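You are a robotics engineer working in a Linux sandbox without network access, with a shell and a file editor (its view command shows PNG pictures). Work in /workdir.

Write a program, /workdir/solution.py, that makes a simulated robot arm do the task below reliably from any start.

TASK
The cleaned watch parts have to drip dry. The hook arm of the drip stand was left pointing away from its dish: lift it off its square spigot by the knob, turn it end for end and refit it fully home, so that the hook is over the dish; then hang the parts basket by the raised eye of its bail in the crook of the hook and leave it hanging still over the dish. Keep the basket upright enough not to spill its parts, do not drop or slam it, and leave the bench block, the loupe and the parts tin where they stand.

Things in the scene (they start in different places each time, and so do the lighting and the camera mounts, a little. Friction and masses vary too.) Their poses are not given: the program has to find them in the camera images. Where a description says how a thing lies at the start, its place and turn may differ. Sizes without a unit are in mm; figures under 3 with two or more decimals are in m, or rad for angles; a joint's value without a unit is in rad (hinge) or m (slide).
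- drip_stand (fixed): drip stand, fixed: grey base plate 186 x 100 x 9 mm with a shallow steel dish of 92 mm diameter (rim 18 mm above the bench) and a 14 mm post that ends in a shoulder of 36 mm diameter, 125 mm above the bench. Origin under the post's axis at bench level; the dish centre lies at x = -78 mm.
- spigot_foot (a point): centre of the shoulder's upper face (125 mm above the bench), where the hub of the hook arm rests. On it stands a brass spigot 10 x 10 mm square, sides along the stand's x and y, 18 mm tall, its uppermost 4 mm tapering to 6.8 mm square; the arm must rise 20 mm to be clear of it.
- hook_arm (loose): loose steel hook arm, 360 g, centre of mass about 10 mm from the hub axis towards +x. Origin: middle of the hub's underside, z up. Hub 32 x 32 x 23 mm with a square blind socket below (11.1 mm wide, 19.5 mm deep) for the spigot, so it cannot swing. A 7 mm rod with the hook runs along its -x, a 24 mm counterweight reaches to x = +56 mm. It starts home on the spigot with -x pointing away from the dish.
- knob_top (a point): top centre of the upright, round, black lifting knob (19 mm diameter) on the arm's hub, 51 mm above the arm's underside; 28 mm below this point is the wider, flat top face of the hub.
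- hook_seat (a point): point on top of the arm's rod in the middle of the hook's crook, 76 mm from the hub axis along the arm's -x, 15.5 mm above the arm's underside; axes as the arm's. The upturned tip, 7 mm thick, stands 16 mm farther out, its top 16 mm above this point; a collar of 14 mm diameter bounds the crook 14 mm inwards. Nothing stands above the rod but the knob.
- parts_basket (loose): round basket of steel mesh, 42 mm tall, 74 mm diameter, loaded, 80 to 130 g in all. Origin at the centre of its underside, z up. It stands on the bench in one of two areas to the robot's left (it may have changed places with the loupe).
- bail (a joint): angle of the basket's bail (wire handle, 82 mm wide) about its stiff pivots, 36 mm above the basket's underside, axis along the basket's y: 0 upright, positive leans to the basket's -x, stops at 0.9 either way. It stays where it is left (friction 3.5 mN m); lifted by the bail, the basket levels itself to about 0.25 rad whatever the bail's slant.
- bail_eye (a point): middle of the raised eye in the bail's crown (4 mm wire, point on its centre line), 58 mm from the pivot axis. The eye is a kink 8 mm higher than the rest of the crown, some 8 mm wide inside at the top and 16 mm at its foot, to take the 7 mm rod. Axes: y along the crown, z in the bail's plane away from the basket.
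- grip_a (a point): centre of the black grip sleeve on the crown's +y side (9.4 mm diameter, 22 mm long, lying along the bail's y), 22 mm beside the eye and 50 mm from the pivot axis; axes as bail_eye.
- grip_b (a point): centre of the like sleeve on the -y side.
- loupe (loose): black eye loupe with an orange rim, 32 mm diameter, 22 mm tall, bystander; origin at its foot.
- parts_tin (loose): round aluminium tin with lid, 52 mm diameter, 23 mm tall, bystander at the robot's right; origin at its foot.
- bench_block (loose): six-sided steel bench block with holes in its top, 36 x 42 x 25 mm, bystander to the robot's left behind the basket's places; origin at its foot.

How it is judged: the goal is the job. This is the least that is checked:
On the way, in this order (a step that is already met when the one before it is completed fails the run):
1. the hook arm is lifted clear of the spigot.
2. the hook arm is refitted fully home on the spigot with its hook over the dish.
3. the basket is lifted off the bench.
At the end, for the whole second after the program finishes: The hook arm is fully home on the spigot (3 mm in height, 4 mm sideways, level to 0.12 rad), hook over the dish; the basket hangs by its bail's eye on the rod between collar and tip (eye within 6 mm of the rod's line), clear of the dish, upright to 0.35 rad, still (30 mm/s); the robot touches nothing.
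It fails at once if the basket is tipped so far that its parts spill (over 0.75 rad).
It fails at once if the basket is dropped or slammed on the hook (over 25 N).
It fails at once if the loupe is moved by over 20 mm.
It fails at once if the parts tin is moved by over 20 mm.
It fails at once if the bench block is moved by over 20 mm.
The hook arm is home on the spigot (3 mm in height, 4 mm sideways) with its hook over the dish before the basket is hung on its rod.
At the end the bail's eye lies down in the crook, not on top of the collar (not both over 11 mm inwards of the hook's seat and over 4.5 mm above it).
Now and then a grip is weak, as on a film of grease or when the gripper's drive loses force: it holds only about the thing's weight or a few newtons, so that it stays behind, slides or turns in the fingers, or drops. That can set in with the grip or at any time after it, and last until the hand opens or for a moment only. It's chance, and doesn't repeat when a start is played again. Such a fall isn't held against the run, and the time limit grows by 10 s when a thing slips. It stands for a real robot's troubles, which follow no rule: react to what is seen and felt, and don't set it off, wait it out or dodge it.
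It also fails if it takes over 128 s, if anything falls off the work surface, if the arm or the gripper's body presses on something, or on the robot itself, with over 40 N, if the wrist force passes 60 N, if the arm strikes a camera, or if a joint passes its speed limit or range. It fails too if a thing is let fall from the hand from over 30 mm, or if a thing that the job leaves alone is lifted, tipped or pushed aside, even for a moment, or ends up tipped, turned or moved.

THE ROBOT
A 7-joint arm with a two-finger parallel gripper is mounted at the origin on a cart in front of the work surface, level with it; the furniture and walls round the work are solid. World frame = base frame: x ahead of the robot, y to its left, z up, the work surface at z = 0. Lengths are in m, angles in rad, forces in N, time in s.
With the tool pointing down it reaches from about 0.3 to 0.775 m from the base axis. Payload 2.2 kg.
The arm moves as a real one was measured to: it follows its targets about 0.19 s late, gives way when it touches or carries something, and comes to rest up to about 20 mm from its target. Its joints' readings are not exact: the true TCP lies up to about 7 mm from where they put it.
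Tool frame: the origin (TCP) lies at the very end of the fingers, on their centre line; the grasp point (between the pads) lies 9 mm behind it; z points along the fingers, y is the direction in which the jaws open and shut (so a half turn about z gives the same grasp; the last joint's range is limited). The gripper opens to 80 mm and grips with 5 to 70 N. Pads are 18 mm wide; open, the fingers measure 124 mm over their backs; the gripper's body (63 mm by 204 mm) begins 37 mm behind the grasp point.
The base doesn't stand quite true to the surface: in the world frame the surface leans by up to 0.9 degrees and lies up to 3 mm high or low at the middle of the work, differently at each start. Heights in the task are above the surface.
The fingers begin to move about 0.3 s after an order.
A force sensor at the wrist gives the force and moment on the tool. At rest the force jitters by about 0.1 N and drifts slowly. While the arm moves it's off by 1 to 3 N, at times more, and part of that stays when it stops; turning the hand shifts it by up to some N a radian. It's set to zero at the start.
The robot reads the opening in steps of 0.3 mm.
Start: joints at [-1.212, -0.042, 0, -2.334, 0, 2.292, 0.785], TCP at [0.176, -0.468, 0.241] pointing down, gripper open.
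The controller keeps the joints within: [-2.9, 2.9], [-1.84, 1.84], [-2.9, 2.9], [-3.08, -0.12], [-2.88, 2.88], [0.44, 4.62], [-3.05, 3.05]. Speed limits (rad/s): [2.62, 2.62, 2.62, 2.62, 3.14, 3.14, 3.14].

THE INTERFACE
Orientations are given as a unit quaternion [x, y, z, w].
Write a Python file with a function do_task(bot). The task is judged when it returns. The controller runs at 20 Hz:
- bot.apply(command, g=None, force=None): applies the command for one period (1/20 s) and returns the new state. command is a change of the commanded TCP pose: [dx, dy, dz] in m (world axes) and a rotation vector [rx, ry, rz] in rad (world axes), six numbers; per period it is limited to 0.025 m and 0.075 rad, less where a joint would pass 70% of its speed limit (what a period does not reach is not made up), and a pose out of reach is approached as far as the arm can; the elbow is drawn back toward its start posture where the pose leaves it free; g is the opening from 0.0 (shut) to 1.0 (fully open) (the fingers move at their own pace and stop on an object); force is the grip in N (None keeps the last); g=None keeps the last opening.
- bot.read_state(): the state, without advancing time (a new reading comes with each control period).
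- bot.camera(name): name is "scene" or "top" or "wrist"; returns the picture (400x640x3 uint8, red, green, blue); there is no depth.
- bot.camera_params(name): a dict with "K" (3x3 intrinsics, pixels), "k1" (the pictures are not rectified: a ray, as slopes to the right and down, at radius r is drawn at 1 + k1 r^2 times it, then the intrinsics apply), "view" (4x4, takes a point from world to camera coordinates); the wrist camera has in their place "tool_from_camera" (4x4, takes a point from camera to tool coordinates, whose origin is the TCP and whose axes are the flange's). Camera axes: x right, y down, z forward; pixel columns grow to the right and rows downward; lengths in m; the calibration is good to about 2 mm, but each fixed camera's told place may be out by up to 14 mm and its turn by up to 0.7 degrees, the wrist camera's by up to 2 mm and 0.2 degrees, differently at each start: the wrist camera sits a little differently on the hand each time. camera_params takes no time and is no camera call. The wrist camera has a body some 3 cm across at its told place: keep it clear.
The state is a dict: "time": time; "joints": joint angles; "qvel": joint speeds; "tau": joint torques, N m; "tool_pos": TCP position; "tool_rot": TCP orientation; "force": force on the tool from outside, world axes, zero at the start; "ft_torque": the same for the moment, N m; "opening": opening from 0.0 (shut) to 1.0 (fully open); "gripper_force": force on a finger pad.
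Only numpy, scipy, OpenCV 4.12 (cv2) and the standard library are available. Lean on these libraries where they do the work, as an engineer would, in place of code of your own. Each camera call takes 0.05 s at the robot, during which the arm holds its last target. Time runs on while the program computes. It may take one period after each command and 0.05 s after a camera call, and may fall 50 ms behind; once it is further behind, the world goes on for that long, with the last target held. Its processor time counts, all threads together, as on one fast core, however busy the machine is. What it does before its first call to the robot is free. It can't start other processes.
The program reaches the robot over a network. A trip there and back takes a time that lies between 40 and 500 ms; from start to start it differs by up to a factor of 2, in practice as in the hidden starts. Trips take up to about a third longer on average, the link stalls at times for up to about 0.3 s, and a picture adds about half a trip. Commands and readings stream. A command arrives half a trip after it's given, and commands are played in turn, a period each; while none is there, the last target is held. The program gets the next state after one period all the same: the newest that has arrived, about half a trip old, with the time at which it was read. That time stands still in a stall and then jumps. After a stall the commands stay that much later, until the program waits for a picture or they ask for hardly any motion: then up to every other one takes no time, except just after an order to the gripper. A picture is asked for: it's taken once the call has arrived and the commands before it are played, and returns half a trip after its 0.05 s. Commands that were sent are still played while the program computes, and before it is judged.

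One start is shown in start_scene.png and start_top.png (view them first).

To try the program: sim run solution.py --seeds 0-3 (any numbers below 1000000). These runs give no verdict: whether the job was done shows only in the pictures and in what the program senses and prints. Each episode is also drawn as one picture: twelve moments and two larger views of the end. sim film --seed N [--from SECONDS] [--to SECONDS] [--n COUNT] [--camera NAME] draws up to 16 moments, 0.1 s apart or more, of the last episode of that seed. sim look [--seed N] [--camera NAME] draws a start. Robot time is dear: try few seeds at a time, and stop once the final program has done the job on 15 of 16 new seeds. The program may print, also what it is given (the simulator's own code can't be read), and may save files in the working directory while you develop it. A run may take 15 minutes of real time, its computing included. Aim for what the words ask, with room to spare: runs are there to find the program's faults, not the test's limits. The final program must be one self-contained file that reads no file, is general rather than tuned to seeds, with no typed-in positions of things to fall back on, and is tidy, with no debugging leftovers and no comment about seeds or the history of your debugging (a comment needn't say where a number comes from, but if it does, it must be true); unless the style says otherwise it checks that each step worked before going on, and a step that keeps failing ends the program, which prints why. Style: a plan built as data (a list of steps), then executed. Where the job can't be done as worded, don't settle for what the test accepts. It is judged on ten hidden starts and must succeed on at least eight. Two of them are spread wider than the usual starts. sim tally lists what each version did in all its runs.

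View /workdir/start_scene.png

View /workdir/start_top.png

```bash
cd /workdir; ls -la; sim --help; sim run --help; sim look --help; sim film --help; nproc; python3 -c "import numpy,scipy,cv2,sys;print(numpy.__version__,scipy.__version__,cv2.__version__,sys.version)"; python3 -c "import matplotlib"
```

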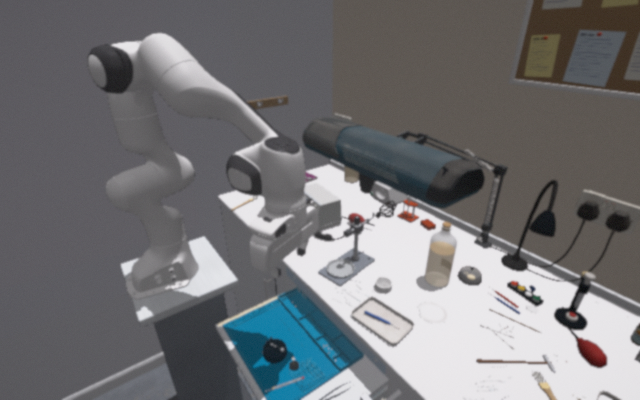

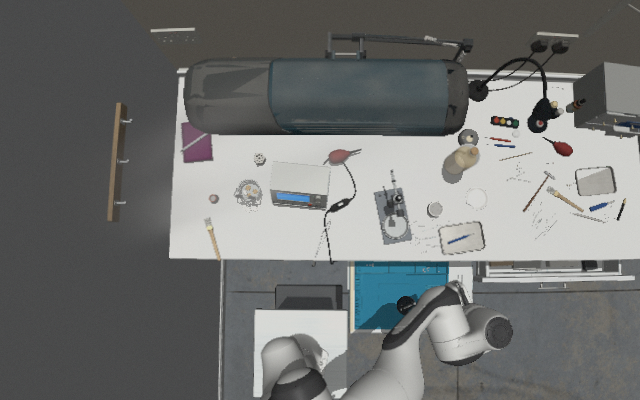

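```text
total 712
drwxr-xr-x  3 agent agent   4096 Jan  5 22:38 .
drwxr-xr-x 23 root  root    4096 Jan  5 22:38 ..
drwxr-xr-x  2 agent agent   4096 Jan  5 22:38 pics
-rw-r--r--  1 agent agent 353946 Jan  1  1970 start_scene.png
-rw-r--r--  1 agent agent 356396 Jan  1  1970 start_top.png
usage: sim [-h] {run,look,film,tally} ...

positional arguments:
  {run,look,film,tally}

options:
  -h, --help            show this help message and exit
usage: sim run [-h] [--seeds SEEDS] [--film] program

positional arguments:
  program

options:
  -h, --help     show this help message and exit
  --seeds SEEDS
  --film
usage: sim look [-h] [--seed SEED] [--camera CAMERA]

options:
  -h, --help       show this help message and exit
  --seed SEED
  --camera CAMERA
usage: sim film [-h] [--seed SEED] [--from START] [--to STOP] [--n N]
                [--camera CAMERA]

options:
  -h, --help       show this help message and exit
  --seed SEED
  --from START
  --to STOP
  --n N
  --camera CAMERA
4
2.3.5 1.16.1 4.12.0 3.13.15 (main, Aug  5 2026, 12:25:43) [GCC 15.3.0]
Traceback (most recent call last):
  File "<string>", line 1, in <module>
    import matplotlib
ModuleNotFoundError: No module named 'matplotlib'
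```

```bash
cd /workdir; for s in 1 2 3 4 5 6; do sim look --seed $s --camera top; done; sim look --seed 1 --camera wrist; sim look --seed 1 --camera scene; sim look --seed 2; ls pics
```

```text
picture: /workdir/pics/look_1.png
picture: /workdir/pics/look_2.png
picture: /workdir/pics/look_3.png
picture: /workdir/pics/look_4.png
picture: /workdir/pics/look_5.png
picture: /workdir/pics/look_6.png
picture: /workdir/pics/look_7.png
picture: /workdir/pics/look_8.png
picture: /workdir/pics/look_9.png
look_1.png
look_2.png
look_3.png
look_4.png
look_5.png
look_6.png
look_7.png
look_8.png
look_9.png
```

```bash
cd /workdir; python3 -c "
import cv2,numpy as np
I=[cv2.imread(f'pics/look_{i}.png') for i in range(1,10)]
print([i.shape for i in I])
cv2.imwrite('m.png',np.vstack([np.hstack(I[i:i+2]) for i in (0,2,4,6)]))
"
```

View /workdir/m.png

```text
[(400, 640, 3), (400, 640, 3), (400, 640, 3), (400, 640, 3), (400, 640, 3), (400, 640, 3), (400, 640, 3), (400, 640, 3), (400, 640, 3)]
```

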